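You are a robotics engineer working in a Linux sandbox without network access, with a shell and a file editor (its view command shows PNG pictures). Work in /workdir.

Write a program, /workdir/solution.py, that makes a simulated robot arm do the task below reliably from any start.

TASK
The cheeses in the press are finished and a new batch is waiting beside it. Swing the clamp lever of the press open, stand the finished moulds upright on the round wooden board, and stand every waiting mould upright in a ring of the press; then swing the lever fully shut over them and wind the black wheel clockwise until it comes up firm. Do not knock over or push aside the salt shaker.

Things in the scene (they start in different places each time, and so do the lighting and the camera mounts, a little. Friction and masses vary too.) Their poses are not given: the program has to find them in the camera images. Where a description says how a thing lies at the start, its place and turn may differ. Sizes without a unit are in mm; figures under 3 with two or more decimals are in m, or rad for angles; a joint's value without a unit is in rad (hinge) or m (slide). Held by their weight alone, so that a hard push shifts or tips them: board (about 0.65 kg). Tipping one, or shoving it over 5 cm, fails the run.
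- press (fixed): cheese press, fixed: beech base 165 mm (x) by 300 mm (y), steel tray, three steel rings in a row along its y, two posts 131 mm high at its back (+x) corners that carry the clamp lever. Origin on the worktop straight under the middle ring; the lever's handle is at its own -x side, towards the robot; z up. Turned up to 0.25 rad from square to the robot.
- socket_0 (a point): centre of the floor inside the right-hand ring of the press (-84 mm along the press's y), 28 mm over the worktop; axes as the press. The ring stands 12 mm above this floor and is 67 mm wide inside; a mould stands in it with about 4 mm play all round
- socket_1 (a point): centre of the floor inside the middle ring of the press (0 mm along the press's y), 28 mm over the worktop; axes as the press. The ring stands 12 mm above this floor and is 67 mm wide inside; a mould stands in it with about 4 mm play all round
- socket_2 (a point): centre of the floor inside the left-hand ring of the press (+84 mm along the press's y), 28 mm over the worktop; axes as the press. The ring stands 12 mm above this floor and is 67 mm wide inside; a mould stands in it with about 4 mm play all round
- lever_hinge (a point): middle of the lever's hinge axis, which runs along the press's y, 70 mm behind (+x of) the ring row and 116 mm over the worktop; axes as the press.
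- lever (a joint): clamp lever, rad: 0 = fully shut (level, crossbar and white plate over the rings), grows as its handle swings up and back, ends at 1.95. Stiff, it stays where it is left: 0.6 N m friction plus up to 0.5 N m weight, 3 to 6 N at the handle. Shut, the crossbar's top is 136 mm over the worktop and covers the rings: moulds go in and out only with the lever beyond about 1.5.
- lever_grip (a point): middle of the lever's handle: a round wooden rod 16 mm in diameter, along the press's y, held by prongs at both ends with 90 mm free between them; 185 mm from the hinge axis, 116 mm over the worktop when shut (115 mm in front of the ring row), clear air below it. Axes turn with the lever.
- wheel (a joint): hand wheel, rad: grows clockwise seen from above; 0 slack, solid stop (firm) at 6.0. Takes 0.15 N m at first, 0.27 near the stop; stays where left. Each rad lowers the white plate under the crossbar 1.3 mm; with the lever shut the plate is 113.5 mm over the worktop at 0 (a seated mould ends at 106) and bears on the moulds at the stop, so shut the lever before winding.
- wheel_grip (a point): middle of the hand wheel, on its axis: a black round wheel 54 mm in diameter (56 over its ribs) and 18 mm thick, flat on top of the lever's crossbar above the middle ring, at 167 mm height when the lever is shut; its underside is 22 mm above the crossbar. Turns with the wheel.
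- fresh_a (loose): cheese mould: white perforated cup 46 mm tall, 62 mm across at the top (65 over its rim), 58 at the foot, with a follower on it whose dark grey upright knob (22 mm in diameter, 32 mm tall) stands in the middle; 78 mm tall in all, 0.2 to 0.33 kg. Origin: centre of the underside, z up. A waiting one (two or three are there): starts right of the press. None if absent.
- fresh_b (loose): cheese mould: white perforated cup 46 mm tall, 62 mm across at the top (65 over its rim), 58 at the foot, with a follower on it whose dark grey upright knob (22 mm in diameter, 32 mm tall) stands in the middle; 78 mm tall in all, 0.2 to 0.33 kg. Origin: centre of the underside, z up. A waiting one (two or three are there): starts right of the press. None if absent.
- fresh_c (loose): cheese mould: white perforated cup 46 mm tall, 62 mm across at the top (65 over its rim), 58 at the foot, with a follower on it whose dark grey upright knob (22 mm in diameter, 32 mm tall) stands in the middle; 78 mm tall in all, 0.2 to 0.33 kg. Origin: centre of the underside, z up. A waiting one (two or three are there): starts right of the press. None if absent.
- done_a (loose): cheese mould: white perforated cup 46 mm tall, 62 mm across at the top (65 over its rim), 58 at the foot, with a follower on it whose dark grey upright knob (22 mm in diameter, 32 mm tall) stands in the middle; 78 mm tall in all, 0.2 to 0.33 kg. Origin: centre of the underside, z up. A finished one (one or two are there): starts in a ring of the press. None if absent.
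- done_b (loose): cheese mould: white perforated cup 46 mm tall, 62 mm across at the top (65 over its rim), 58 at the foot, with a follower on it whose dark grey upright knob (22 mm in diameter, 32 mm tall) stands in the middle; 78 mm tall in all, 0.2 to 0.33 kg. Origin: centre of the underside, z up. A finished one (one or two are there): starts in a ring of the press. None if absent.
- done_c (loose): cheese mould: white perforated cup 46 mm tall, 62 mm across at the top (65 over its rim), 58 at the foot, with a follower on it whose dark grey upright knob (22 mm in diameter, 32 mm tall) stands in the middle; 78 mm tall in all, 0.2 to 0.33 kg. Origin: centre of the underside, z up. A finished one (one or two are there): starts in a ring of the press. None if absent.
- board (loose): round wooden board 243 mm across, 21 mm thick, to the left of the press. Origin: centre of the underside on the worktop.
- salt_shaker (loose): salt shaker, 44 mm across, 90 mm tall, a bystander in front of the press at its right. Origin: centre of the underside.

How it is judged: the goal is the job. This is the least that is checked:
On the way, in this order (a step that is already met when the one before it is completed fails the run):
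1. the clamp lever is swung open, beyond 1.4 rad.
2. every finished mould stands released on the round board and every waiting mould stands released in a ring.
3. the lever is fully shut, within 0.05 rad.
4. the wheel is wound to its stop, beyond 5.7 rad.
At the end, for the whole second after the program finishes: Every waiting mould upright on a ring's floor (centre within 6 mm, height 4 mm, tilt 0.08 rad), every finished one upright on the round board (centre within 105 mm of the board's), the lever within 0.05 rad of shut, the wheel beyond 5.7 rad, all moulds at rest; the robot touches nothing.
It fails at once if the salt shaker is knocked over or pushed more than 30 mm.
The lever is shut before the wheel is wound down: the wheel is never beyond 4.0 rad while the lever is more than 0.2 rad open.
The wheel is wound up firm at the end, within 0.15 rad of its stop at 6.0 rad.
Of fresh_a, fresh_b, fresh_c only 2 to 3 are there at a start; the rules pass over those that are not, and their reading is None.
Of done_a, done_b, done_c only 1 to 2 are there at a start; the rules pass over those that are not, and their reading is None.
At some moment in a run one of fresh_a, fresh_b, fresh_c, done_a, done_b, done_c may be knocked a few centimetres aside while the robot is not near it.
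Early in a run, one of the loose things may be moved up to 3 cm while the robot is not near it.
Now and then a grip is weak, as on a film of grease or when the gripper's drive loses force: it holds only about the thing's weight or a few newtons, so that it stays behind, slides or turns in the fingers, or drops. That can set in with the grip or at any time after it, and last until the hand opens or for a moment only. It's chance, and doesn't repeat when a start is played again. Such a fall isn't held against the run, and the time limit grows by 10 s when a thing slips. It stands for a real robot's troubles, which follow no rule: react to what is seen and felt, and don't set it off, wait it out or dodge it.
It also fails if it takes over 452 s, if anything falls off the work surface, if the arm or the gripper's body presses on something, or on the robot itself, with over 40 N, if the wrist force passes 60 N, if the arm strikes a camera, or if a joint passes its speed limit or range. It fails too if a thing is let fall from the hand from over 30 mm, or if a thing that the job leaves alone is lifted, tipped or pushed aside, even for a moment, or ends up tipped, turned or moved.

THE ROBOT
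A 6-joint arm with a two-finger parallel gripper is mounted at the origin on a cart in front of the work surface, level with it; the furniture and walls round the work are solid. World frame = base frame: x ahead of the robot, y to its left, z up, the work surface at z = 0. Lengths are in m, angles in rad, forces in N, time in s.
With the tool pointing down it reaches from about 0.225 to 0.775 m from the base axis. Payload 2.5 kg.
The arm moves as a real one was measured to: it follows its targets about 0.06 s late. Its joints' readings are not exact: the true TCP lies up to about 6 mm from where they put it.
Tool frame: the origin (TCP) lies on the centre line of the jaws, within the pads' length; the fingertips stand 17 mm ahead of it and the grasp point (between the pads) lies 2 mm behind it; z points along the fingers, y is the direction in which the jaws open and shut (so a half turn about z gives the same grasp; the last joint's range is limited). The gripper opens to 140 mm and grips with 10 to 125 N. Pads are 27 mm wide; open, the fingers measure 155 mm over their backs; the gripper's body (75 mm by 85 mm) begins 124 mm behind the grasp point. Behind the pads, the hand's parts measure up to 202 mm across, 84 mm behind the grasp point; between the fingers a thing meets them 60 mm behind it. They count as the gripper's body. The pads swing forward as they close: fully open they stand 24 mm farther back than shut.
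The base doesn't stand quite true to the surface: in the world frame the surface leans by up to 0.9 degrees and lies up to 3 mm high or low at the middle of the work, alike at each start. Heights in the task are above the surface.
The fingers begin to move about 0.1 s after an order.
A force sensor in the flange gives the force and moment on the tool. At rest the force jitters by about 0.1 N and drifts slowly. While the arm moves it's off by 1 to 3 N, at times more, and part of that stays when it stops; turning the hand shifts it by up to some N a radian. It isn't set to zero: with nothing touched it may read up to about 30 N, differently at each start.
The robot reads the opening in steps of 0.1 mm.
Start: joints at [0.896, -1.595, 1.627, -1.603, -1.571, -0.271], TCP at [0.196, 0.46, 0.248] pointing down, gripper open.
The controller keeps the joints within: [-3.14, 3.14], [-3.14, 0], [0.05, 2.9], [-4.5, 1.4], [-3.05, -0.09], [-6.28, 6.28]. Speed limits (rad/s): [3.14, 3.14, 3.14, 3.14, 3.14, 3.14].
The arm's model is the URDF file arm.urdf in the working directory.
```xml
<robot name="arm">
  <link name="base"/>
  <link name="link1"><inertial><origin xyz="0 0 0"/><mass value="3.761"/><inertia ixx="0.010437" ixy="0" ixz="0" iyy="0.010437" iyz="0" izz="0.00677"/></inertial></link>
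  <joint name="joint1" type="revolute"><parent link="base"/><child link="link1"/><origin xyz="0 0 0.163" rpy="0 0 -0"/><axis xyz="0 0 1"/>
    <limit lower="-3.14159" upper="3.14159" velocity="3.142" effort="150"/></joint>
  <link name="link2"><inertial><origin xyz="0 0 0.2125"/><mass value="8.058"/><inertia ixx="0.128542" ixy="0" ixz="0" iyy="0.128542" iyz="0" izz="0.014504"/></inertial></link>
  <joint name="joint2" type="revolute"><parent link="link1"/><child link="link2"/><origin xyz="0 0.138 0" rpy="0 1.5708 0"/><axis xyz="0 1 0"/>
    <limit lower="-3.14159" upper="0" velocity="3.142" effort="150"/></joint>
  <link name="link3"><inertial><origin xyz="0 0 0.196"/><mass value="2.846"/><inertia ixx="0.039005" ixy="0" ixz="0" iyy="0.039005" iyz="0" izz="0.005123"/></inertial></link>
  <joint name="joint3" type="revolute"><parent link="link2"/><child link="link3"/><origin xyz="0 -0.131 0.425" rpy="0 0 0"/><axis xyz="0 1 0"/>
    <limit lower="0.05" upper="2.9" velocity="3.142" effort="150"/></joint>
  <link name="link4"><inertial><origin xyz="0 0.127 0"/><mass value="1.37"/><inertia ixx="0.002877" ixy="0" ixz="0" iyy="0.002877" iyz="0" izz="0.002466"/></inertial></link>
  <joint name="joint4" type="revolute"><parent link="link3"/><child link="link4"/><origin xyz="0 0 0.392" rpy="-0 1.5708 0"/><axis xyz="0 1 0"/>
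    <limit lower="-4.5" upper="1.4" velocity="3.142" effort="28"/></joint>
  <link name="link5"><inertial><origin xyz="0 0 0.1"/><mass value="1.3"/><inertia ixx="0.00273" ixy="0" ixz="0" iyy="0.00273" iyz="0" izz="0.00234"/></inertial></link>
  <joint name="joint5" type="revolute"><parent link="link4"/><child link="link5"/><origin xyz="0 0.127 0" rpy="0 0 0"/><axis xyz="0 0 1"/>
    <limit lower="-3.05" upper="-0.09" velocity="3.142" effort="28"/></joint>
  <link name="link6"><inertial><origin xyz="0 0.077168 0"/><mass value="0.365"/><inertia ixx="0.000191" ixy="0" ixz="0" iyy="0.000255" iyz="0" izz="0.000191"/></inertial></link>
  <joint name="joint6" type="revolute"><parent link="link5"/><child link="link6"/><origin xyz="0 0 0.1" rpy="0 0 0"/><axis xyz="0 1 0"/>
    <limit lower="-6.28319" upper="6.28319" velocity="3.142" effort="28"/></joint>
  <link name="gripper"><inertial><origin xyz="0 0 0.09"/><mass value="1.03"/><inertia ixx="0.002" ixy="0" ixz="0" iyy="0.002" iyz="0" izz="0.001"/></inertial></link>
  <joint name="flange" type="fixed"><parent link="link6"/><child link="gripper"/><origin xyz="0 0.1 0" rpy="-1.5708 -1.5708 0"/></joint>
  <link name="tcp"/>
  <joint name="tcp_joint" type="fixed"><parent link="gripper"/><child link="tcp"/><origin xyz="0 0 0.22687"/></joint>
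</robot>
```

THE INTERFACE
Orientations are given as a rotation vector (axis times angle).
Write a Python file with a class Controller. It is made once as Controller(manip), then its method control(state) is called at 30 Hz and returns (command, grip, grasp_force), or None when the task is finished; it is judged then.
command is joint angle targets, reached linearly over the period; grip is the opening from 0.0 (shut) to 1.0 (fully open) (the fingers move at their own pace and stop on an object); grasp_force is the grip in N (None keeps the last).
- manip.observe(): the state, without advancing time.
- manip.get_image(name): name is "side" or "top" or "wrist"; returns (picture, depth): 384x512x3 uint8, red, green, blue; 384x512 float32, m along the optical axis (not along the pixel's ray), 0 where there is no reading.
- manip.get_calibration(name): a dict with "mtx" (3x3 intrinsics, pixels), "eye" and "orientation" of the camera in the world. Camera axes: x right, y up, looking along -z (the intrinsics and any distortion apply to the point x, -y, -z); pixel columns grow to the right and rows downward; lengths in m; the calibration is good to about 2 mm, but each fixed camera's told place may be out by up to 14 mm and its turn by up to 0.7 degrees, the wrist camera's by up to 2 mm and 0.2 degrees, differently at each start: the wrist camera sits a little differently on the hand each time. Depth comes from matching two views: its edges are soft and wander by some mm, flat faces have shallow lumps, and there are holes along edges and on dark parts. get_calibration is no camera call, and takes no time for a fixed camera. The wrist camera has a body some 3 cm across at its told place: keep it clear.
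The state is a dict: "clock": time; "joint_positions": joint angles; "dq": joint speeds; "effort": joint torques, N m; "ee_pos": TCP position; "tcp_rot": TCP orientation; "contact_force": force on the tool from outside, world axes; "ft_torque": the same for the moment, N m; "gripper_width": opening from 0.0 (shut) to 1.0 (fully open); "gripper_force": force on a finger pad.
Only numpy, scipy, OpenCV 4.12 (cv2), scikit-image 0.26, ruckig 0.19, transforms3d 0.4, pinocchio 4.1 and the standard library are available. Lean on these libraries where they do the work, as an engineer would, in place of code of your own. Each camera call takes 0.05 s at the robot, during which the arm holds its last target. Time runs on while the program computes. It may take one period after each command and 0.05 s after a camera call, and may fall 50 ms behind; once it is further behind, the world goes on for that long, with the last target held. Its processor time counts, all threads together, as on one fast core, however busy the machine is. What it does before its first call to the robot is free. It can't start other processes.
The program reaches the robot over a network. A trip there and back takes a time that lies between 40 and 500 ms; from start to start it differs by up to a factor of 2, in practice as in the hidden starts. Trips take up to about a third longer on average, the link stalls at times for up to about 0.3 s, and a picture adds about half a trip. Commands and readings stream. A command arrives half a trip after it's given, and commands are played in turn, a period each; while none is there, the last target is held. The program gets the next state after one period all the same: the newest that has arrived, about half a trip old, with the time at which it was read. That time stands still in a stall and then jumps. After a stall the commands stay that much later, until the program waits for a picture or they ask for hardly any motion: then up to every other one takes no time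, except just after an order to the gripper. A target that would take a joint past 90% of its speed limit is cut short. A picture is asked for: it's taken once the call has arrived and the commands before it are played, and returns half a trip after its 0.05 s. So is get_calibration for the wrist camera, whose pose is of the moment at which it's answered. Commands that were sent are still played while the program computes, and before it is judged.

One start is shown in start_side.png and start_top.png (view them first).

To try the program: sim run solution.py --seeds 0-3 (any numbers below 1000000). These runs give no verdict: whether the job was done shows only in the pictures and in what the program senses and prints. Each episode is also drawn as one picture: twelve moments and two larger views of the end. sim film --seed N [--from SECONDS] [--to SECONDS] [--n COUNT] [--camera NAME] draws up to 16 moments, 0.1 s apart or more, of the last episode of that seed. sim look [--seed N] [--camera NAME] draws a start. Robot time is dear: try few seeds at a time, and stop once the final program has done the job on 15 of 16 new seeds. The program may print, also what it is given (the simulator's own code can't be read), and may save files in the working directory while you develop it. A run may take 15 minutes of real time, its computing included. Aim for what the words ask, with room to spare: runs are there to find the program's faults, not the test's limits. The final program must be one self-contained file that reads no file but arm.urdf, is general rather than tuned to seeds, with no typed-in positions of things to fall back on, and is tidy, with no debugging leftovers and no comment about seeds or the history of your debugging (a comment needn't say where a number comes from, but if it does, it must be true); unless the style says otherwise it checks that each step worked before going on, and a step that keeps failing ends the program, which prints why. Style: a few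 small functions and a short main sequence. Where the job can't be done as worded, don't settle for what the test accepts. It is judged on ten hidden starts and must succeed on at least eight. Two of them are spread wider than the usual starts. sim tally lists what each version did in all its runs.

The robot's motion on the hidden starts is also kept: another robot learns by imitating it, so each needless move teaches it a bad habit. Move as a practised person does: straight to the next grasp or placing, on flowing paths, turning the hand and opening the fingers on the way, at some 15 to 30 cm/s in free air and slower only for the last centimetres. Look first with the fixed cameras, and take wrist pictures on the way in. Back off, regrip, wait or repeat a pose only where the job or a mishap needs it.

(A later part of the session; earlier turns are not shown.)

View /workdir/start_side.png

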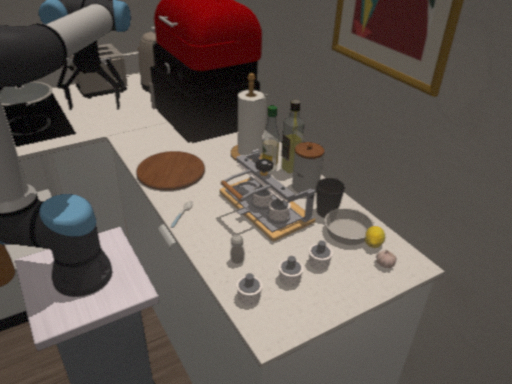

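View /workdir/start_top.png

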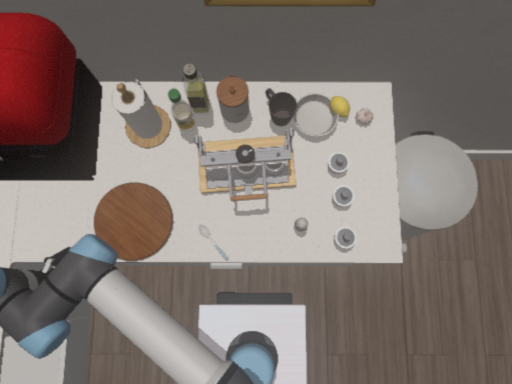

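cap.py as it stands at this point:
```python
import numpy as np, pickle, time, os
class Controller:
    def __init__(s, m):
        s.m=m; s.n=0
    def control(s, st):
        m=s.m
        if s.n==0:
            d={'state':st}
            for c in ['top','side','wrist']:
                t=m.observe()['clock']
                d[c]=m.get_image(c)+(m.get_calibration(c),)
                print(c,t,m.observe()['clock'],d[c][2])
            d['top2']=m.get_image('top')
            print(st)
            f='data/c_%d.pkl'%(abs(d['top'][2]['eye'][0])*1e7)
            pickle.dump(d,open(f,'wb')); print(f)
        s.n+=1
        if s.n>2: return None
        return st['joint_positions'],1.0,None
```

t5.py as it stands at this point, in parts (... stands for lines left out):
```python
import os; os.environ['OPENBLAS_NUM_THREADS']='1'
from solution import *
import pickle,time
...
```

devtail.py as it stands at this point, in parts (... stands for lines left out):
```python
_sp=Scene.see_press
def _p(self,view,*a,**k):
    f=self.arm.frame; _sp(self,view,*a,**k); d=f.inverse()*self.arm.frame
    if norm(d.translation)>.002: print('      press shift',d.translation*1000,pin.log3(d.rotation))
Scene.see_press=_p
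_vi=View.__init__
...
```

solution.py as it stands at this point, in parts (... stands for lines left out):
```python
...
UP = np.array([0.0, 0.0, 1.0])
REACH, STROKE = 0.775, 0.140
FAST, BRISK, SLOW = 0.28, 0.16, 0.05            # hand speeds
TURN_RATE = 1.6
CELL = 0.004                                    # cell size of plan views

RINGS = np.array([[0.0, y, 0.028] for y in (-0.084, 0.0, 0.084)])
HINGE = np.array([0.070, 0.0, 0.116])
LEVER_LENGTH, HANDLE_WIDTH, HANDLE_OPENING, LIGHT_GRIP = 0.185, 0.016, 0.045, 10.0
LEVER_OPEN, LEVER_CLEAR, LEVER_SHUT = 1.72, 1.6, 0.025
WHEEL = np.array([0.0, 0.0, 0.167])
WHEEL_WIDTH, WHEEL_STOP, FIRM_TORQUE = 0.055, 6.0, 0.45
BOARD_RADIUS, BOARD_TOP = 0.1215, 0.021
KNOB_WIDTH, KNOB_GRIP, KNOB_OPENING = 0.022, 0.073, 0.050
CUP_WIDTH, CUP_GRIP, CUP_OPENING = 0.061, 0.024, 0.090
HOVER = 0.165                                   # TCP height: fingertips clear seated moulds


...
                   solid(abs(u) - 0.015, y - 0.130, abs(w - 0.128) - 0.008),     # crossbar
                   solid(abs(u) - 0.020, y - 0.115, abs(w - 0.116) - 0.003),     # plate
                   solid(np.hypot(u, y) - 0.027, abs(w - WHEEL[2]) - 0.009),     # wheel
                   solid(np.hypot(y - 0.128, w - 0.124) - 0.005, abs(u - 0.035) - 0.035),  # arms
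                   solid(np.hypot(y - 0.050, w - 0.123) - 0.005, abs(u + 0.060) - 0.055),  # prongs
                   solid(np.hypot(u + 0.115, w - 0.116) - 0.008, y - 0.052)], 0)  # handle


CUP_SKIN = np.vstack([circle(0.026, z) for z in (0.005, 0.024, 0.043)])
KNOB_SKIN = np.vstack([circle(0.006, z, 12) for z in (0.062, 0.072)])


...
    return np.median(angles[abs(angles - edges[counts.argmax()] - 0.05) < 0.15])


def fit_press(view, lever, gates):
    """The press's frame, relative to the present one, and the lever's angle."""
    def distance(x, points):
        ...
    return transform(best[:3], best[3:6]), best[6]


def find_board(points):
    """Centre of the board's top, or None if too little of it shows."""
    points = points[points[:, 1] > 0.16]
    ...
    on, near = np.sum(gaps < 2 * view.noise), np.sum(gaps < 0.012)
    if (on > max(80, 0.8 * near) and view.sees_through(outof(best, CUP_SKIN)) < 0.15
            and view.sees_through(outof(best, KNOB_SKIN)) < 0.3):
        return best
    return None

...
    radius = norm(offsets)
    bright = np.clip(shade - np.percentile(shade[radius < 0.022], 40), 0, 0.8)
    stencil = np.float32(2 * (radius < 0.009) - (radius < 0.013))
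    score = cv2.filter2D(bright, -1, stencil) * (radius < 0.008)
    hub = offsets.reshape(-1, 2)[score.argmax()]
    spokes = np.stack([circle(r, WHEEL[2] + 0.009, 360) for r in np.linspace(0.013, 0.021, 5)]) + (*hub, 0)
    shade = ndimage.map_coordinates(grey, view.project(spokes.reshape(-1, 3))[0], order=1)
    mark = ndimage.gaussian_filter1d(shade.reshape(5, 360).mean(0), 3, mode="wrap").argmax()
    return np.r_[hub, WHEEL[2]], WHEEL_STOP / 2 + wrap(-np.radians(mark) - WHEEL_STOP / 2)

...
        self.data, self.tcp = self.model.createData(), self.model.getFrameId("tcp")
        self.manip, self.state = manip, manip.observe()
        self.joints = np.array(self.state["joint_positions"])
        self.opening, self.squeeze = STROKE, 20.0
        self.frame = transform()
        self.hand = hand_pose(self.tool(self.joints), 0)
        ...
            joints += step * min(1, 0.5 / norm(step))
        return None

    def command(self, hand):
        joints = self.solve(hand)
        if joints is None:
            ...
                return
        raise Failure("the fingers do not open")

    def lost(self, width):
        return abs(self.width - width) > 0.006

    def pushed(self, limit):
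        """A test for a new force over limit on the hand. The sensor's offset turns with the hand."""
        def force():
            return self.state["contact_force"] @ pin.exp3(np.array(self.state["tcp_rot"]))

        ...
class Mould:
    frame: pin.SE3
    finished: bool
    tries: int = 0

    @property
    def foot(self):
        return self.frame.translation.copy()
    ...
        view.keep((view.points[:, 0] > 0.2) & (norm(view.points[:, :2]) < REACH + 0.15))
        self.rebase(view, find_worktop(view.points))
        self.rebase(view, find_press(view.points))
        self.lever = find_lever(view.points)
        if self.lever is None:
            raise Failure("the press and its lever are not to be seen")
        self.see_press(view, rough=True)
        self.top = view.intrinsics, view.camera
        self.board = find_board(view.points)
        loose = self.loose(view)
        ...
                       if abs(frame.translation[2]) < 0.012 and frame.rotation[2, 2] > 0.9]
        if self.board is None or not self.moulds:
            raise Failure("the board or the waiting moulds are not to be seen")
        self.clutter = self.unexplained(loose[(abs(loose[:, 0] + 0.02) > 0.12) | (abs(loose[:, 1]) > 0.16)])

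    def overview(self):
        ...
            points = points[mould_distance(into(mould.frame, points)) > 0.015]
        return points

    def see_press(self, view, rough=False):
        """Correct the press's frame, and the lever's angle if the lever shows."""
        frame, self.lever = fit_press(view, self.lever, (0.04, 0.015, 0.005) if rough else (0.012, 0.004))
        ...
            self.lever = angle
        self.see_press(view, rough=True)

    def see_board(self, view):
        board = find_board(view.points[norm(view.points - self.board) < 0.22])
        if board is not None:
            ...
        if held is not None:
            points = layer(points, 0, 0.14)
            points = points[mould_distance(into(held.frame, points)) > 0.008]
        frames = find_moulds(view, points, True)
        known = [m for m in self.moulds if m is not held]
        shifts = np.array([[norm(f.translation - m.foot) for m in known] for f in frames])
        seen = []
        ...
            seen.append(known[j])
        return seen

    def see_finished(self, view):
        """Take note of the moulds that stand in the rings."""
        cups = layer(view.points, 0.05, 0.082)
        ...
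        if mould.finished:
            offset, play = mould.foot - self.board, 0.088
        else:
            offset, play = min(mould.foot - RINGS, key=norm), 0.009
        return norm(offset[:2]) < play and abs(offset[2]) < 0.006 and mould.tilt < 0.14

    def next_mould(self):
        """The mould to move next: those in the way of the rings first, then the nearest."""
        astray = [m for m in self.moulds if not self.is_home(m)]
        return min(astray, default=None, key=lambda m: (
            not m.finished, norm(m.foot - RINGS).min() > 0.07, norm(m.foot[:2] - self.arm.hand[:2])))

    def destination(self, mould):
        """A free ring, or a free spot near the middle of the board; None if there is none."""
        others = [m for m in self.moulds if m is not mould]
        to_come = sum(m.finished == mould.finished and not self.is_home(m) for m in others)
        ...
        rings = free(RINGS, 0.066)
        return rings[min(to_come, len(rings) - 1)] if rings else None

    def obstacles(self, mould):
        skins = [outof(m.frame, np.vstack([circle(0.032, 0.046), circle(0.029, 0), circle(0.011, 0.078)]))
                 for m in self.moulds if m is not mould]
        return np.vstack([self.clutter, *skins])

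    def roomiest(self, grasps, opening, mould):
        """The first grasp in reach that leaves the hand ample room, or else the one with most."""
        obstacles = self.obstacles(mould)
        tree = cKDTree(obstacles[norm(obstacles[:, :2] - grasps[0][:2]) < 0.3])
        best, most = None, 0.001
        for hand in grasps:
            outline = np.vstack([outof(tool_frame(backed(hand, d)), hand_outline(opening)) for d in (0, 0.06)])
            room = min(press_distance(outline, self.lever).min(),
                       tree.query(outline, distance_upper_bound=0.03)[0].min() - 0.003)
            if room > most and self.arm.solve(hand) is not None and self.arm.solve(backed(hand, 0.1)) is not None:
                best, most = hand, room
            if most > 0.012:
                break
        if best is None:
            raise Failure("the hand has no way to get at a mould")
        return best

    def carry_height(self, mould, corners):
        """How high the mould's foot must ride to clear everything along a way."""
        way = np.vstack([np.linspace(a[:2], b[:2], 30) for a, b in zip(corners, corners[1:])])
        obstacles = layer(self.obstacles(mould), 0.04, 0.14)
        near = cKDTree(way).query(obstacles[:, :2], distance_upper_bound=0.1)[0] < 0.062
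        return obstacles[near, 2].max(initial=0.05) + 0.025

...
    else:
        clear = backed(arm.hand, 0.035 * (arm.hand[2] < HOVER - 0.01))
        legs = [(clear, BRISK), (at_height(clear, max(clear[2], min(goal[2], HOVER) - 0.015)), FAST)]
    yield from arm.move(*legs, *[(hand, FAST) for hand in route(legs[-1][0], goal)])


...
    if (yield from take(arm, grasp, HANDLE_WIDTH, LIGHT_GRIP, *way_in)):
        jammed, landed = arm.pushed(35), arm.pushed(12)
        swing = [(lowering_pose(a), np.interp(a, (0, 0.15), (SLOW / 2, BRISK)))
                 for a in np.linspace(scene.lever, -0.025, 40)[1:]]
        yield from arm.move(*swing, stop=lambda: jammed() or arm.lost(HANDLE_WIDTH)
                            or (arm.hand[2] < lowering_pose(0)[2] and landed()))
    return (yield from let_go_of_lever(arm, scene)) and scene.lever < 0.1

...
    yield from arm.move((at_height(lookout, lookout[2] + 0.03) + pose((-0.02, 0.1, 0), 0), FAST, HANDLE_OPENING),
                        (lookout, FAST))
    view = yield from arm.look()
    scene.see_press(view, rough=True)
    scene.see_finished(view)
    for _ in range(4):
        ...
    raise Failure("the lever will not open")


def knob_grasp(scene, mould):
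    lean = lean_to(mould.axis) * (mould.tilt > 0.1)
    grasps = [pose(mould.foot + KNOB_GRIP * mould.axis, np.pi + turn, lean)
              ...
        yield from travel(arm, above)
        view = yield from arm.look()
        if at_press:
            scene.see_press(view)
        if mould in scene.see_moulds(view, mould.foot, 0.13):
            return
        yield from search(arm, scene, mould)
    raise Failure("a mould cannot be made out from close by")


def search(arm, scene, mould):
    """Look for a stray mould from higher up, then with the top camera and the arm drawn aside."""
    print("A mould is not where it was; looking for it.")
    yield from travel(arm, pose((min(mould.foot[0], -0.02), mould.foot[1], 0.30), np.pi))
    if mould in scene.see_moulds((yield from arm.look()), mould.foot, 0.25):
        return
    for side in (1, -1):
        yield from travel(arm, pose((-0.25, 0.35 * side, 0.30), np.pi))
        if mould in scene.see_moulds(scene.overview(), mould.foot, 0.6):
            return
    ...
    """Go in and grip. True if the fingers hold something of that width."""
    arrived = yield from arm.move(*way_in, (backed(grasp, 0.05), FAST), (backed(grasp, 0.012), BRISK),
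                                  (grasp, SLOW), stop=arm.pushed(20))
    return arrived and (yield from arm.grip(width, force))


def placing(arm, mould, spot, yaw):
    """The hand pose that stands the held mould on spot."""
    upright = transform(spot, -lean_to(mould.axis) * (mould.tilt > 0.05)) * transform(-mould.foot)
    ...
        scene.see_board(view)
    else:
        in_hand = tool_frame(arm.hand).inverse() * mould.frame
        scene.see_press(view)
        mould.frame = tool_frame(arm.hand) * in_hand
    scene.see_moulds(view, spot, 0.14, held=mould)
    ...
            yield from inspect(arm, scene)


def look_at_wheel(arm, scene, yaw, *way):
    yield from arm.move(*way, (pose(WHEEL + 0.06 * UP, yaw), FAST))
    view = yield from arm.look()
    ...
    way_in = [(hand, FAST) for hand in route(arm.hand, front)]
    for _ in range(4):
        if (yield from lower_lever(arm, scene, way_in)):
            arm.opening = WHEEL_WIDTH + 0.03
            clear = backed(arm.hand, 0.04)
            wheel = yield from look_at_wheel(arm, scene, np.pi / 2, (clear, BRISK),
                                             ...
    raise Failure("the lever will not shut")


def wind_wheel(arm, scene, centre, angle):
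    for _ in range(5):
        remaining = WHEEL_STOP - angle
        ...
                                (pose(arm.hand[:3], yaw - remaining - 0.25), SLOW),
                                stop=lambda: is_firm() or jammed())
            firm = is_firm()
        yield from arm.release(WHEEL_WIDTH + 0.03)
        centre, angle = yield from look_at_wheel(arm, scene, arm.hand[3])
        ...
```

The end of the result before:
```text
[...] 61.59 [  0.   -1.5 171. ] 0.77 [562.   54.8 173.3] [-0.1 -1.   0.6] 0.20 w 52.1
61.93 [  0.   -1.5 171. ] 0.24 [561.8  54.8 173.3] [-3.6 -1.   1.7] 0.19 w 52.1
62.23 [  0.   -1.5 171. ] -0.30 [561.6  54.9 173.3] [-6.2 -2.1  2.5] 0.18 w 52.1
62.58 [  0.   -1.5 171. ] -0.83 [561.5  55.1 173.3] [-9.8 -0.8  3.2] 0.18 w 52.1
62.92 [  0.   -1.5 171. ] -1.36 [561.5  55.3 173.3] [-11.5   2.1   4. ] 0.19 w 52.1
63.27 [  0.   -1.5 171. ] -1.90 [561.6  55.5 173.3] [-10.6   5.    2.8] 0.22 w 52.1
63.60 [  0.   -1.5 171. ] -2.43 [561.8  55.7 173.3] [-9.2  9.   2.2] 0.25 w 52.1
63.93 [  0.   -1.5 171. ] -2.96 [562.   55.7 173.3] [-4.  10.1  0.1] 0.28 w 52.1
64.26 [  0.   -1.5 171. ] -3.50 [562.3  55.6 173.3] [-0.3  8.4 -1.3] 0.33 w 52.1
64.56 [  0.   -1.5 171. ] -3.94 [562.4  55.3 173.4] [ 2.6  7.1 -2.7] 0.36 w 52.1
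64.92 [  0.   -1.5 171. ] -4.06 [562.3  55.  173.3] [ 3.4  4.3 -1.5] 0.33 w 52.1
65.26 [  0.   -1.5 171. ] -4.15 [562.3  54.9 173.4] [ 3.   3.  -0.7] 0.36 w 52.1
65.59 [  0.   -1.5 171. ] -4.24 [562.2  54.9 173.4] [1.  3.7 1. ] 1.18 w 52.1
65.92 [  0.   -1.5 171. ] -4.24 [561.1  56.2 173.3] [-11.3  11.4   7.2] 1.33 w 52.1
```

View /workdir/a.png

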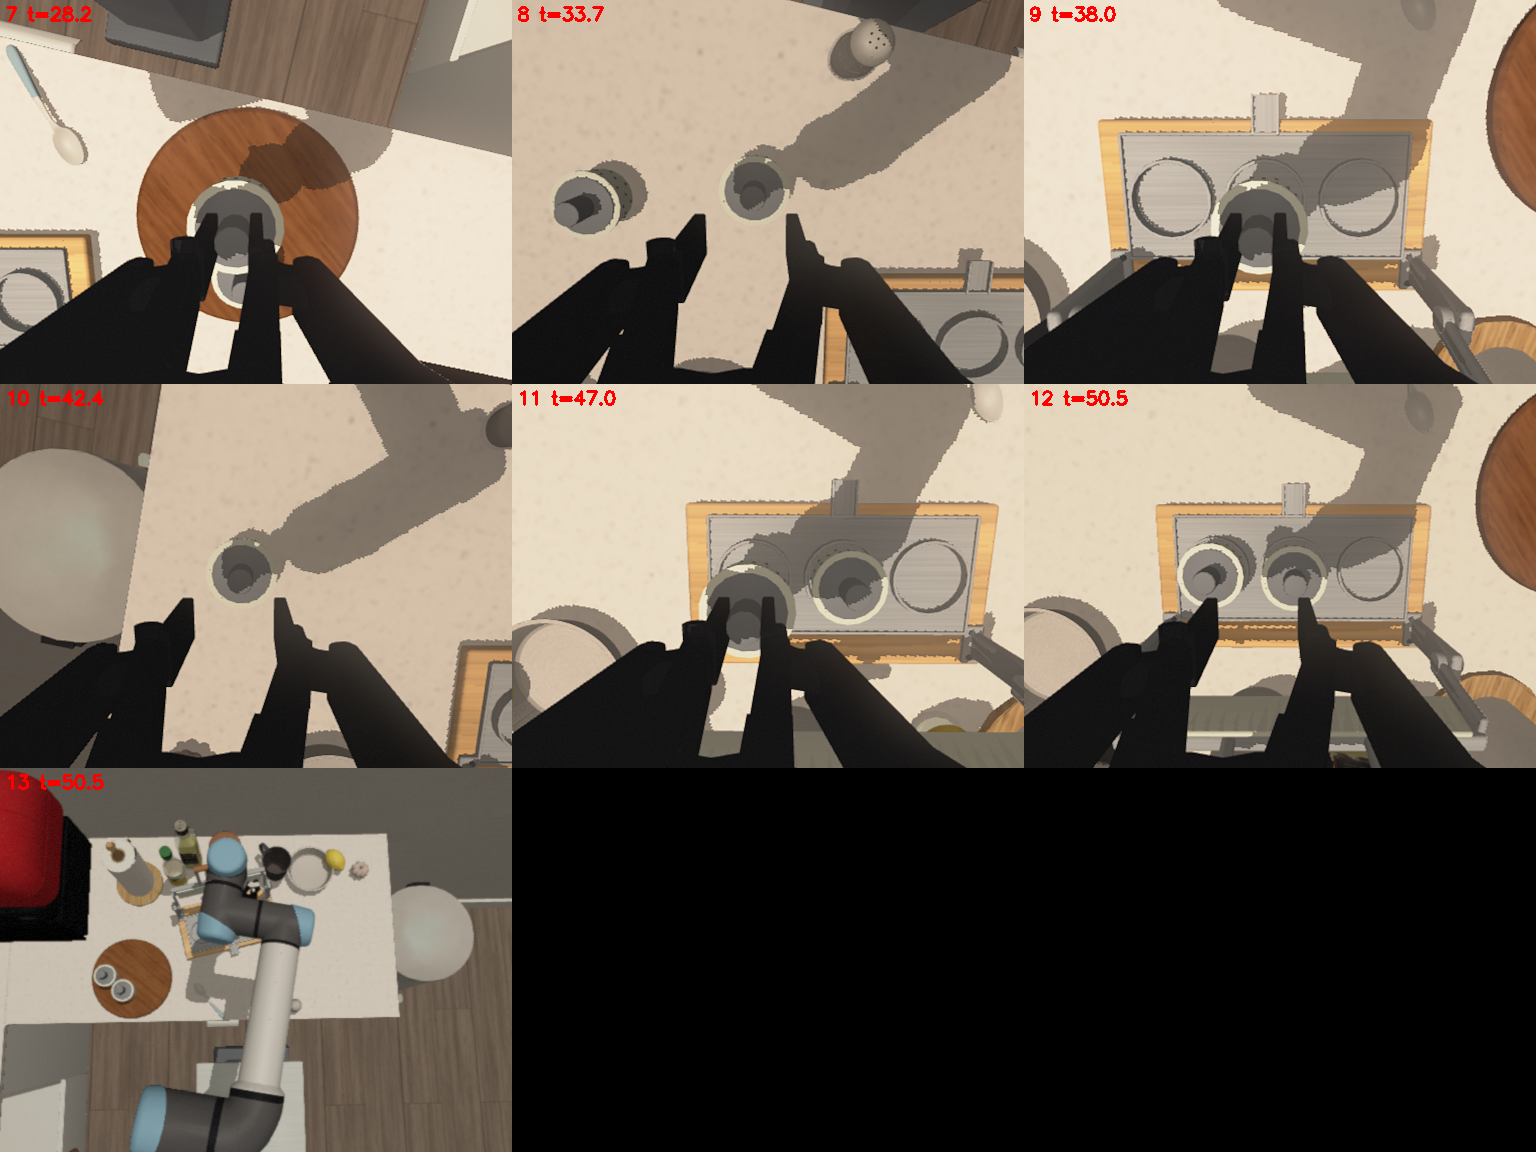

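```bash
cd /workdir; cat > ed.py <<'E'
s=open('solution.py').read()
def rep(a,b):
    global s
    assert s.count(a)==1,(s.count(a),a)
    s=s.replace(a,b)
def between(a,b,new):
    global s
    i=s.index(a); j=s.index(b,i); s=s[:i]+new+s[j:]
def save(): open('solution.py','w').write(s)
E
python - <<'E'
from ed import *
rep("LEVER_LENGTH, HANDLE_WIDTH, HANDLE_OPENING, LIGHT_GRIP = 0.185, 0.016, 0.045, 10.0","LEVER_LENGTH, HANDLE_WIDTH, HANDLE_OPENING = 0.185, 0.016, 0.045")
rep("TURN_RATE = 1.6\n","TURN_RATE = 1.6\nLIGHT_GRIP, FIRM_GRIP = 10.0, 20.0              # a light grip lets a thing slide before it jams\n")
rep("WHEEL_WIDTH, WHEEL_STOP, FIRM_TORQUE = 0.055, 6.0, 0.45","WHEEL_WIDTH, WHEEL_OPENING, WHEEL_STOP, FIRM_TORQUE = 0.054, 0.085, 6.0, 0.55")
rep("0.061, 0.024, 0.090","0.061, 0.027, 0.090")
rep("STROKE, 20.0","STROKE, LIGHT_GRIP")
rep("w - 0.124) - 0.005","w - 0.117) - 0.005")
between("def fit_press","def find_board",'''def fit_press(view, lever, gates, lever_shows):
    """The press's frame, relative to the present one, and the lever's angle."""
    def distance(x, points):
        local = into(transform(x[:3], x[3:6]), points)
        return np.minimum(press_distance(local, lever + x[6:].sum()), local[:, 2])

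    x, y, z = view.points.T
    near = (abs(x) < 0.17) & (abs(y) < 0.21) & (z > -0.03) & (lever_shows | (z < 0.1))
    detail = view.steep | (z > 0.1)
    points = np.vstack([thinned(view.points[near & detail], 1600), thinned(view.points[near & ~detail], 800)])
    best = fit(distance, points, np.zeros(7 if lever_shows else 6), gates)
    return transform(best[:3], best[3:6]), lever + best[6:].sum()


''')
between("    def see_press","    def see_board",'''    def see_press(self, view, lever_shows=False):
        """Correct the press's frame, and the lever's angle if the lever shows."""
        gates = (0.04, 0.015, 0.005) if lever_shows else (0.012, 0.004)
        frame, self.lever = fit_press(view, self.lever, gates, lever_shows)
        self.rebase(view, frame)

    def see_lever(self, view):
        """Find the lever anew, wherever it stands."""
        self.lever = find_lever(view.points)
        if self.lever is None:
            raise Failure("the press's lever is not to be seen")
        self.see_press(view, lever_shows=True)

''')
between("        self.lever = find_lever(view.points)\n        if self.lever is None:\n            raise Failure(\"the press and","        self.top = view","        self.see_lever(view)\n")
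rep("scene.see_press(view, rough=True)","scene.see_press(view, lever_shows=True)")
rep("    tries: int = 0\n","    tries: int = 0\n    dropped: bool = False\n")
between("        seen = []\n","    def see_finished",'''        gone = np.array([m.dropped or view.sees_through(outof(m.frame, CUP_SKIN)) > 0.3 for m in known])
        costs = np.sqrt(shifts.reshape(len(frames), len(known))) * np.where(gone, 1, 2.5)
        seen = []
        for i, j in zip(*linear_sum_assignment(costs)):
            known[j].frame, known[j].dropped = frames[i], False
            seen.append(known[j])
        return seen

''')
between("    def next_mould","    def destination",'''    def next_mould(self):
        """The mould to move next: finished ones first, and of each kind the one with the shortest way."""
        def order(mould):
            return not mould.finished, np.min(norm(mould.foot - (self.board if mould.finished else RINGS)))

        return min((m for m in self.moulds if not self.is_home(m)), key=order, default=None)

''')
between("    def obstacles","    def carry_height",'''    def obstacles(self, mould):
        return np.vstack([self.clutter, *[outof(m.frame, MOULD_EDGES) for m in self.moulds if m is not mould]])

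    def roomiest(self, poses, opening, mould):
        """The first pose in easy reach that leaves the arm ample room, or else the one with most."""
        tree = cKDTree(self.obstacles(mould), balanced_tree=False)
        best, most = None, 0.001
        for hand in poses:
            outlines = [self.arm.outline(backed(hand, d), opening) for d in (0, 0.07)]
            if any(outline is None for outline in outlines):
                continue
            room = min(press_distance(np.vstack(outlines), self.lever).min(),
                       tree.query(np.vstack(outlines), distance_upper_bound=0.03)[0].min() - 0.003)
            if room > 0.012:
                return hand
            if room > most:
                best, most = hand, room
        if best is None:
            raise Failure("the hand has no room to handle a mould")
        return best

''')
rep("[0] < 0.062","[0] < 0.066")
rep("KNOB_SKIN =","MOULD_EDGES = np.vstack([circle(0.029, 0), circle(0.0325, 0.046), circle(0.011, 0.078)])\nKNOB_SKIN =")
rep('''    def command(self, hand):''','''    def outline(self, hand, opening):
        """Points on the hand and wrist at a pose; None if the arm would be cramped or out of reach."""
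        joints = self.solve(hand)
        wrist = np.array([self.data.oMi[i].translation for i in (4, 5, 6)])
        if joints is None or joints[2] > 2.6 or norm(wrist[2, :2]) < 0.23:
            return None
        housings = (wrist[:, None] + lattice(*[(-0.045, 0, 0.045)] * 3)).reshape(-1, 3)
        return np.vstack([outof(tool_frame(hand), hand_outline(opening)), into(self.frame, housings)])

    def yaws(self):
        """Turns of the hand, best first: jaws along the ring row, camera on the robot's side."""
        return np.copysign(np.pi, self.hand[3]) + np.array(sorted(np.arange(-10, 11) * 0.3, key=abs))

    def command(self, hand):''')
rep('''    def lost(self, width):
        return abs(self.width - width) > 0.006
''','''    def lost(self, width):
        return abs(self.width - width) > 0.006

    def is_empty(self):
        return self.width < 0.008
''')
rep("score = cv2.filter2D(bright, -1, stencil) * (radius < 0.008)","score = np.where(radius < 0.003, cv2.filter2D(bright, -1, stencil), -np.inf)")
rep('''    mark = ndimage.gaussian_filter1d(shade.reshape(5, 360).mean(0), 3, mode="wrap").argmax()''','''    around = np.log(5 + shade).reshape(5, 360).mean(0)
    mark = ndimage.gaussian_filter1d(ndimage.white_tophat(around, 21, mode="wrap"), 3, mode="wrap").argmax()''')
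rep("-0.025, 40)","-0.015, 40)")
rep("jammed() or arm.lost(HANDLE_WIDTH)\n","jammed() or arm.is_empty()\n")
between("def knob_grasp","def search",'''def across(arm, mould):
    """The two turns of the hand that put the jaws square to a leaning mould, the handier first."""
    usual, heading = arm.yaws()[0], np.arctan2(mould.axis[1], mould.axis[0])
    return usual + np.array(sorted(wrap(heading + np.array([0, np.pi]) - usual), key=abs))


def knob_grasp(arm, scene, mould):
    knob = mould.foot + KNOB_GRIP * mould.axis
    grasps = [pose(knob, yaw, lean_to(mould.axis)) for yaw in arm.yaws()[:11]]
    grasps += [pose(knob + 0.003 * mould.axis, yaw) for yaw in across(arm, mould)]
    return scene.roomiest(grasps, KNOB_OPENING, mould)


def approach(arm, scene, mould):
    """Come over the mould and measure it; search more widely if it is not where it was."""
    for _ in range(3):
        if mould.tilt < TOPPLED:
            grasp = knob_grasp(arm, scene, mould)
            above = backed(grasp, max(HOVER - grasp[2], 0.05))
        else:
            above = pose((min(mould.foot[0] + 0.02, 0), mould.foot[1], HOVER + 0.02), arm.yaws()[0])
        yield from travel(arm, above)
        view = yield from arm.look()
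        if norm(mould.foot - RINGS).min() < 0.05:
            scene.see_press(view)
        if mould in scene.see_moulds(view, mould.foot, 0.2):
            return
        yield from search(arm, scene, mould)
    raise Failure("a mould cannot be made out from close by")


''')
rep("HOVER = 0.165","TOPPLED = 0.8                                   # tilt beyond which a mould is taken by its cup\nHOVER = 0.165")
rep("0.30), np.pi))\n    if","0.30), arm.yaws()[0]))\n    if")
rep("pose((-0.25, 0.35 * side, 0.30), np.pi)","pose((-0.18, 0.40 * side, 0.30), arm.yaws()[0])")
rep("*[(hand, FAST) for hand in route(legs[-1][0], goal)]","*[(hand, FAST, KNOB_OPENING) for hand in route(legs[-1][0], goal)]")
between("def placing","def look_at_wheel",'''def placing(arm, mould, spot, yaw, tilt=0.0):
    """The hand pose that stands the held mould on spot, with tilt left in it."""
    righting = -lean_to(mould.axis) * (1 - tilt / mould.tilt if mould.tilt > 0.04 else 0)
    edges = outof(transform(rotvec=righting) * transform(-mould.foot) * mould.frame, MOULD_EDGES)
    tool = transform(rotvec=righting) * transform(-mould.foot) * tool_frame(arm.hand)
    turn = yaw - hand_pose(tool, yaw)[3]
    return hand_pose(transform(spot + (0.001 - edges[:, 2].min()) * UP, turn * UP) * tool, yaw)


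def recover(arm, scene, mould, view, guess):
    """Find a mould that has slipped from the fingers."""
    print("A mould slipped from the fingers.")
    arm.opening = KNOB_OPENING
    mould.frame, mould.dropped = transform((*guess[:2], 0)), True
    if mould not in scene.see_moulds(view, mould.foot, 0.3):
        yield from search(arm, scene, mould)


def carry(arm, scene, mould, spot):
    """Lift the held mould over to spot. Returns the picture taken there, or None if it was lost."""
    in_hand = tool_frame(arm.hand).inverse() * mould.frame
    start = arm.hand
    corners = route(start, scene.roomiest((placing(arm, mould, spot, yaw) for yaw in arm.yaws()),
                                          KNOB_OPENING, mould))
    height = max(scene.carry_height(mould, [start, *corners]) + KNOB_GRIP, start[2] + 0.03)
    yield from arm.move((at_height(start, start[2] + 0.012), 1.5 * SLOW), (at_height(start, height), FAST),
                        *[(at_height(c, height), FAST) for c in corners], stop=arm.is_empty)
    view = yield from arm.look()
    expected = tool_frame(arm.hand) * in_hand
    points = view.points[norm(view.points - outof(expected, 0.045 * UP)) < 0.05]
    if arm.is_empty() or len(points) < 300:
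        yield from recover(arm, scene, mould, view, 0.3 * start + 0.7 * arm.hand)
        return None
    mould.frame = fit_mould(view, points, expected) or expected
    return view


def set_down(arm, mould, end, opening, *way_in):
    """Lower the held mould to the hand pose end, and let go."""
    in_hand = tool_frame(arm.hand).inverse() * mould.frame
    landed = arm.pushed(15)
    yield from arm.move(*way_in, (at_height(end, end[2] + 0.018), BRISK), (end, SLOW),
                        stop=lambda: arm.is_empty() or (landed() and arm.hand[2] < end[2] + 0.025))
    mould.frame, mould.dropped = tool_frame(end) * in_hand, arm.is_empty()
    if mould.dropped:
        print("A mould slipped from the fingers on its way down.")
    yield from arm.release(opening)


def transfer(arm, scene, mould):
    """One try at taking a mould to where it belongs."""
    if not (yield from take(arm, knob_grasp(arm, scene, mould), KNOB_WIDTH, LIGHT_GRIP)):
        return
    for _ in range(3):
        view = yield from carry(arm, scene, mould, scene.destination(mould))
        if view is None:
            return
        if mould.finished:
            scene.see_board(view)
        elif abs(mould.foot[1]) < 0.1:
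            in_hand = tool_frame(arm.hand).inverse() * mould.frame
            scene.see_press(view)
            mould.frame = tool_frame(arm.hand) * in_hand
        scene.see_moulds(view, mould.foot, 0.14, held=mould)
        spot = scene.destination(mould)
        if norm(spot[:2] - mould.foot[:2]) < 0.05 and mould.tilt < 0.12:
            break
    end = placing(arm, mould, spot, arm.hand[3])
    over = at_height(end, arm.hand[2] - 0.02 * (norm(end[:2] - arm.hand[:2]) < 0.012))
    yield from set_down(arm, mould, end, KNOB_OPENING, (over, BRISK))


def stand_up(arm, scene, mould):
    """Take a toppled mould by its cup and tip the hand over to stand it on a free spot."""
    cup, side = mould.foot + CUP_GRIP * mould.axis, lean_to(mould.axis) / mould.tilt
    grasp = scene.roomiest([pose(cup, yaw, lean * side) for lean in (0.7, 0.5, 0.25, 0)
                            for yaw in across(arm, mould)], CUP_OPENING, mould)
    above = at_height(backed(grasp, 0.06), HOVER)
    if not (yield from take(arm, grasp, CUP_WIDTH, FIRM_GRIP, (above, BRISK, CUP_OPENING))):
        return
    spot = scene.destination(mould) if mould.finished else scene.parking(mould)
    left = max(0, mould.tilt - norm(grasp[4:]) - 1.0)       # it rocks upright from this much
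    end = scene.roomiest((placing(arm, mould, spot + 0.002 * UP, yaw, left) for yaw in arm.yaws()),
                         CUP_OPENING, mould)
    way = [(at_height(hand, HOVER + 0.01), BRISK) for hand in (grasp, *route(grasp, end))]
    yield from set_down(arm, mould, end, CUP_OPENING, *way)


def inspect_board(arm, scene):
    """Check the finished moulds with the top camera, and from close by if that fails."""
    view = scene.overview()
    scene.see_board(view)
    seen = scene.see_moulds(view, scene.board, 0.2)
    for mould in scene.moulds:
        if mould.finished and mould not in seen and view.sees_through(outof(mould.frame, CUP_SKIN)) > 0.3:
            yield from approach(arm, scene, mould)


def inspect(arm, scene):
    """Check the rings and the board on the way up to the lever."""
    yield from travel(arm, pose((0, RINGS[0, 1] / 3, 0.24), arm.yaws()[0]))
    view = yield from arm.look()
    scene.see_press(view)
    seen = scene.see_moulds(view, RINGS[1], 0.2)
    yield from inspect_board(arm, scene)
    for mould in scene.moulds:
        if not mould.finished and mould not in seen:
            yield from approach(arm, scene, mould)


def sort_moulds(arm, scene, check):
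    """Move moulds until check finds each where it belongs."""
    while (mould := scene.next_mould()) is not None:
        mould.tries += 1
        if mould.tries > 7:
            raise Failure("a mould will not get to its place")
        yield from approach(arm, scene, mould)
        if not scene.is_home(mould):
            yield from (transfer if mould.tilt < TOPPLED else stand_up)(arm, scene, mould)
        if scene.next_mould() is None:
            yield from check(arm, scene)


''')
rep('''    return arrived and (yield from arm.grip(width, force))''','''    opening = arm.opening
    if arrived and (yield from arm.grip(width, force)):
        return True
    print("The fingers did not get their grip.")
    yield from arm.release(opening)
    return False''')
rep("return norm(offset[:2]) < play and abs(offset[2]) < 0.006 and mould.tilt < 0.14","return norm(offset[:2]) < play and abs(offset[2]) < 0.007 and mould.tilt < 0.1 and not mould.dropped")
rep("key=norm), 0.009","key=norm), 0.008")
rep("return not mould.finished, np.min","return not mould.dropped, not mould.finished, np.min")
rep("The mould to move next: finished ones first, and of each kind the one with the shortest way.","The mould to see to next: dropped, then finished, then waiting; shortest way first.")
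between("    def destination","    def obstacles",'''    def free(self, spots, room, mould):
        others = [m.foot + 0.03 * m.axis for m in self.moulds if m is not mould]
        return [spot for spot in spots if all(norm((other - spot)[:2]) > room for other in others)]

    def parking(self, mould):
        """The free place nearest the mould among those where the waiting moulds started."""
        spots = self.free(self.starts, 0.075, mould)
        if not spots:
            raise Failure("there is no free place to put a mould down")
        return min(spots, key=lambda spot: norm(spot - mould.foot))

    def destination(self, mould):
        """A free ring or a free spot near the board's middle, with room left for those to come."""
        to_come = sum(m is not mould and m.finished == mould.finished and not self.is_home(m)
                      for m in self.moulds)
        if mould.finished:
            best = self.board + (0.042 * min(to_come, 1), 0, 0)
            spots = self.board + np.vstack([circle(r, 0) for r in np.arange(0, 0.08, 0.007)])
            spots = self.free(sorted(spots, key=lambda spot: norm(spot - best)), 0.083, mould)
        else:
            spots = self.free(RINGS, 0.066, mould)[to_come::-1]
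        return spots[0] if spots else self.parking(mould)

''')
rep("        self.clutter = self.unex","        self.starts = [m.foot * (1, 1, 0) for m in self.moulds]\n        self.clutter = self.unex")
rep('''    scene.see_press(view)
    return read_wheel''','''    scene.see_press(view, lever_shows=True)
    return read_wheel''')
between("def wind_wheel","class Controller",'''def turn_to_stop(arm, remaining):
    """Turn the gripped wheel clockwise, slowly at the last. True if it was felt to come up firm."""
    slack, centre, yaw = arm.state["ft_torque"][2], arm.hand[:3], arm.hand[3]

    def is_firm():
        return arm.state["ft_torque"][2] - slack > FIRM_TORQUE and yaw - arm.hand[3] > remaining - 0.1

    jammed = arm.pushed(40)
    yield from arm.move((pose(centre, yaw - max(0, remaining - 0.08)), FAST),
                        (pose(centre, yaw - remaining - 0.25), SLOW),
                        stop=lambda: is_firm() or jammed() or arm.is_empty())
    return is_firm()


def wind_wheel(arm, scene, centre, angle):
    for _ in range(5):
        remaining = WHEEL_STOP - angle
        yaw = arm.hand[3] + max(0, arm.joints[5] + remaining - 5.7)     # within the last joint's range
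        firm = ((yield from take(arm, pose(centre + 0.004 * UP, yaw), WHEEL_WIDTH, FIRM_GRIP))
                and (yield from turn_to_stop(arm, remaining)))
        yield from arm.release(WHEEL_OPENING)
        centre, angle = yield from look_at_wheel(arm, scene, arm.hand[3])
        if angle > WHEEL_STOP - (0.08 if firm else 0.04):
            return
        print(f"The wheel is only at {angle:.2f} rad; gripping it again.")
    raise Failure("the wheel will not come up firm")


def job(arm):
    try:
        scene = Scene(arm)
        yield from open_lever(arm, scene)
        yield from sort_moulds(arm, scene, inspect)
        centre, angle = yield from shut_lever(arm, scene)
        yield from wind_wheel(arm, scene, centre, angle)
        scene.moulds = [m for m in scene.moulds if m.finished]      # the rest are clamped
        yield from inspect_board(arm, scene)
        yield from sort_moulds(arm, scene, leave_board)
        print("Done: moulds swapped, lever shut, wheel firm.")
    except Failure as failure:
        print(f"Stopped: {failure}.")


''')
rep("def sort_moulds",'''def leave_board(arm, scene):
    """Take the hand away from the board and check it."""
    yield from travel(arm, pose((-0.1, 0.05, 0.25), arm.yaws()[0]))
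    yield from inspect_board(arm, scene)


def sort_moulds''')
rep("        frames = find_moulds(view, points, True)\n","        if self.lever < LEVER_CLEAR:\n            points = points[abs(points[:, 1]) > 0.13]\n        frames = find_moulds(view, points, True)\n")
rep("WHEEL_WIDTH + 0.03","WHEEL_OPENING")
save()
E
sed -i 's/if norm(d.translation)>.002/if norm(d.translation)>.003 and G["log"]/' devtail.py
cat > cap.py <<'E'
import pickle
class Controller:
    def __init__(s,m): s.m=m
    def control(s,st):
        m=s.m; d={'state':st,'top':m.get_image('top')+(m.get_calibration('top'),),'wrist':(0,0,m.get_calibration('wrist'))}
        pickle.dump(d,open('data/s_%d.pkl'%(d['top'][2]['eye'][0]*1e7),'wb'))
E
sim run cap.py --seeds 100-123 | tail -1
cat > t6.py <<'E'
import os; os.environ['OPENBLAS_NUM_THREADS']='1'
import solution as S
from solution import *
import pickle,time,glob
np.set_printoptions(suppress=True,precision=3,linewidth=160)
class M:
    def __init__(s,d): s.d=d
    def observe(s): return s.d['state']
    def get_image(s,n): return s.d[n][:2]
    def get_calibration(s,n): return s.d[n][2]
if __name__=='__main__':
  import inspect as I
  src=I.getsource(S.fit_mould).replace("    if (on >","    ST.append([on,on/max(near,1),view.sees_through(outof(best, CUP_SKIN)),view.sees_through(outof(best, KNOB_SKIN)),*best.translation,best.rotation[2,2],0])\n    if (on >").replace("        return best","        ST[-1][-1]=1; return best")
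  S.ST=[]; exec(src,S.__dict__); A=[];B=[]
  for f in sorted(glob.glob('data/s*.pkl')):
    d=pickle.load(open(f,'rb')); a=Arm(M(d)); S.ST.clear(); s=Scene(a); A+=S.ST; S.ST.clear()
    v=s.overview(); p=s.loose(v); t=time.time(); F=find_moulds(v,p[norm(p)<.7],True); B+=S.ST
    print(f[5:-4],a.frame.translation[:2],pin.log3(a.frame.rotation)[2:],round(s.lever,2),s.board[:2],*[m.foot[:2] for m in s.moulds],'extra',*[np.r_[x.translation,x.rotation[2,2]] for x in F if min(norm(x.translation-m.foot) for m in s.moulds)>.01],round(time.time()-t,1))
  A=np.array(A); k=A[:,-1]==1; print(A[k].min(0),A[k].max(0)); R=A[~k]; print(R[np.argsort(-R[:,1])][:12])
E
python t6.py
```

```text
24 run
s0 [ 0.579 -0.031] [-0.252] 0.02 [-0.198  0.316] [ 0.064 -0.224] [-0.014 -0.39 ] [-0.15  -0.332] extra [ 0.275 -0.198  0.025 -0.06 ] 0.1
s1 [0.553 0.072] [0.215] 0.05 [-0.088  0.324] [-0.147 -0.379] [-0.162 -0.225] extra [0.008 0.083 0.032 0.958] [-0.009 -0.059  0.044  0.263] 0.2
s2 [0.564 0.013] [-0.21] 0.09 [-0.165  0.328] [ 0.126 -0.294] [-0.019 -0.417] extra 0.1
s3 [ 0.544 -0.009] [0.024] 0.08 [-0.119  0.364] [-0.076 -0.339] [-0.194 -0.259] extra [-0.009  0.103  0.051  0.274] 0.1
s4 [ 0.56  -0.017] [-0.218] 0.07 [-0.193  0.316] [ 0.041 -0.29 ] [-0.09  -0.321] extra [-0.    -0.06   0.051  0.136] 0.2
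s5 [0.577 0.043] [-0.116] 0.04 [-0.187  0.296] [ 0.018 -0.354] [-0.053 -0.421] extra [-0.005 -0.083  0.032  1.   ] 0.2
s6 [0.563 0.009] [-0.053] 0.09 [-0.18   0.324] [ 0.035 -0.303] [-0.094 -0.216] [-0.195 -0.386] extra [ 0.015 -0.105  0.072 -0.53 ] 0.2
s7 [0.589 0.023] [-0.131] 0.04 [-0.153  0.304] [ 0.038 -0.395] [-0.061 -0.299] [-0.181 -0.445] extra [ 0.219 -0.302  0.03  -0.225] 0.1
s_1829381 [ 0.56  -0.005] [0.025] 0.08 [-0.116  0.344] [-0.089 -0.357] [-0.098 -0.211] [-0.178 -0.32 ] extra 0.1
s_1908027 [ 0.584 -0.017] [-0.013] 0.08 [-0.144  0.36 ] [ 0.009 -0.299] [-0.045 -0.368] [-0.227 -0.309] extra 0.1
s_1951845 [ 0.527 -0.015] [-0.232] 0.09 [-0.192  0.292] [ 0.058 -0.371] [ 0.027 -0.221] [-0.034 -0.351] extra 0.2
s_1953710 [0.558 0.021] [0.004] 0.09 [-0.156  0.344] [ 0.008 -0.291] [-0.103 -0.303] [-0.141 -0.166] extra [ 0.166 -0.323  0.024  0.037] [-0.008 -0.061  0.047  0.156] 0.1
s_1994249 [0.564 0.043] [-0.188] 0.02 [-0.214  0.276] [ 0.093 -0.294] [-0.061 -0.352] [-0.088 -0.221] extra 0.1
s_1994367 [0.549 0.065] [-0.234] 0.08 [-0.205  0.28 ] [ 0.127 -0.365] [ 0.017 -0.347] [-0.042 -0.482] extra 0.1
s_1997198 [ 0.562 -0.008] [-0.152] 0.08 [-0.217  0.336] [-0.065 -0.36 ] [-0.099 -0.26 ] extra 0.1
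s_2000093 [0.569 0.006] [0.107] 0.06 [-0.118  0.348] [ 0.016 -0.366] [-0.134 -0.325] [-0.211 -0.39 ] extra [ 0.005 -0.081  0.033  0.966] 0.2
s_2019548 [0.584 0.01 ] [0.041] -0.01 [-0.149  0.348] [-0.141 -0.357] [-0.187 -0.181] [-0.199 -0.287] extra [ 0.158 -0.323  0.022  0.076] 0.1
s_2027041 [0.566 0.027] [0.146] 0.01 [-0.083  0.36 ] [-0.151 -0.165] [-0.15  -0.414] [-0.156 -0.325] extra 0.2
s_2052055 [ 0.555 -0.003] [0.106] 0.08 [-0.087  0.352] [-0.143 -0.322] [-0.258 -0.275] extra 0.2
s_2052551 [0.56  0.026] [-0.08] 0.08 [-0.132  0.288] [ 0.095 -0.368] [-0.079 -0.235] [-0.088 -0.357] extra [-0.004 -0.109  0.056  0.021] 0.3
s_2063364 [0.583 0.053] [-0.176] 0.05 [-0.227  0.272] [-0.04  -0.342] [-0.125 -0.276] [-0.122 -0.444] extra 0.3
s_2075141 [ 0.566 -0.02 ] [-0.163] 0.05 [-0.174  0.332] [ 0.09  -0.368] [-0.057 -0.379] extra [0.004 0.077 0.033 0.965] 0.2
s_2089755 [0.581 0.023] [-0.077] 0.05 [-0.184  0.3  ] [-0.041 -0.289] [-0.12  -0.436] extra [ 0.005 -0.086  0.03   0.95 ] 0.2
s_2096042 [0.557 0.03 ] [0.176] 0.03 [-0.077  0.356] [-0.124 -0.412] [-0.173 -0.273] [-0.212 -0.18 ] extra [ 0.14  -0.334  0.025  0.007] [0.007 0.081 0.035 0.966] 0.1
s_2163513 [0.582 0.077] [-0.005] -0.0 [-0.137  0.3  ] [ 0.026 -0.434] [-0.1   -0.351] extra 0.2
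s_2199700 [0.579 0.055] [-0.145] 0.0 [-0.193  0.284] [-0.029 -0.224] [-0.115 -0.475] [-0.129 -0.353] extra [-0.016  0.015  0.039  0.645] [ 0.003 -0.105  0.043  0.571] 0.3
s_2215883 [ 0.578 -0.023] [0.082] 0.01 [-0.117  0.36 ] [-0.131 -0.312] [-0.239 -0.353] extra [ 0.192 -0.294  0.028 -0.101] 0.2
s_2284745 [0.547 0.042] [0.225] 0.05 [-0.015  0.324] [-0.018 -0.332] [-0.177 -0.345] extra 0.1
s_2343392 [ 0.549 -0.017] [0.074] 0.07 [-0.101  0.372] [-0.111 -0.198] [-0.123 -0.348] [-0.194 -0.268] extra 0.1
s_2344131 [0.573 0.008] [-0.076] 0.1 [-0.168  0.34 ] [-0.09 -0.35] [-0.195 -0.36 ] extra [ 0.194 -0.293  0.022  0.028] 0.1
s_2348499 [0.562 0.039] [-0.109] 0.0 [-0.128  0.304] [-0.023 -0.239] [-0.157 -0.388] extra [ 0.25  -0.311  0.028 -0.014] 0.1
s_2397055 [ 0.551 -0.009] [0.057] 0.02 [-0.069  0.376] [-0.001 -0.349] [-0.045 -0.257] [-0.202 -0.269] extra 0.2
[109.      0.96    0.      0.     -0.257  -0.483  -0.004   0.95    1.   ] [326.      1.      0.083   0.167   0.126  -0.081   0.033   1.      1.   ]
[[284.      0.956   0.111   1.      0.13   -0.377   0.002   0.987   0.   ]
 [260.      0.956   0.181   0.958   0.253  -0.215   0.004   0.987   0.   ]
 [251.      0.951   0.125   1.      0.22   -0.304   0.      0.989   0.   ]
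 [251.      0.951   0.111   0.625   0.236  -0.312   0.      0.976   0.   ]
 [246.      0.95    0.153   1.      0.151  -0.345   0.002   0.992   0.   ]
 [256.      0.948   0.139   1.      0.281  -0.245   0.003   0.969   0.   ]
 [281.      0.946   0.097   1.      0.252  -0.219   0.002   0.991   0.   ]
 [262.      0.946   0.111   0.958   0.229  -0.282   0.001   0.979   0.   ]
 [238.      0.944   0.139   1.      0.3    -0.227   0.001   0.994   0.   ]
 [272.      0.944   0.069   0.875   0.236  -0.253   0.002   0.98    0.   ]
 [250.      0.943   0.097   0.833   0.221  -0.286   0.001   0.98    0.   ]
 [280.      0.94    0.111   1.      0.252  -0.2     0.      1.      0.   ]]
```

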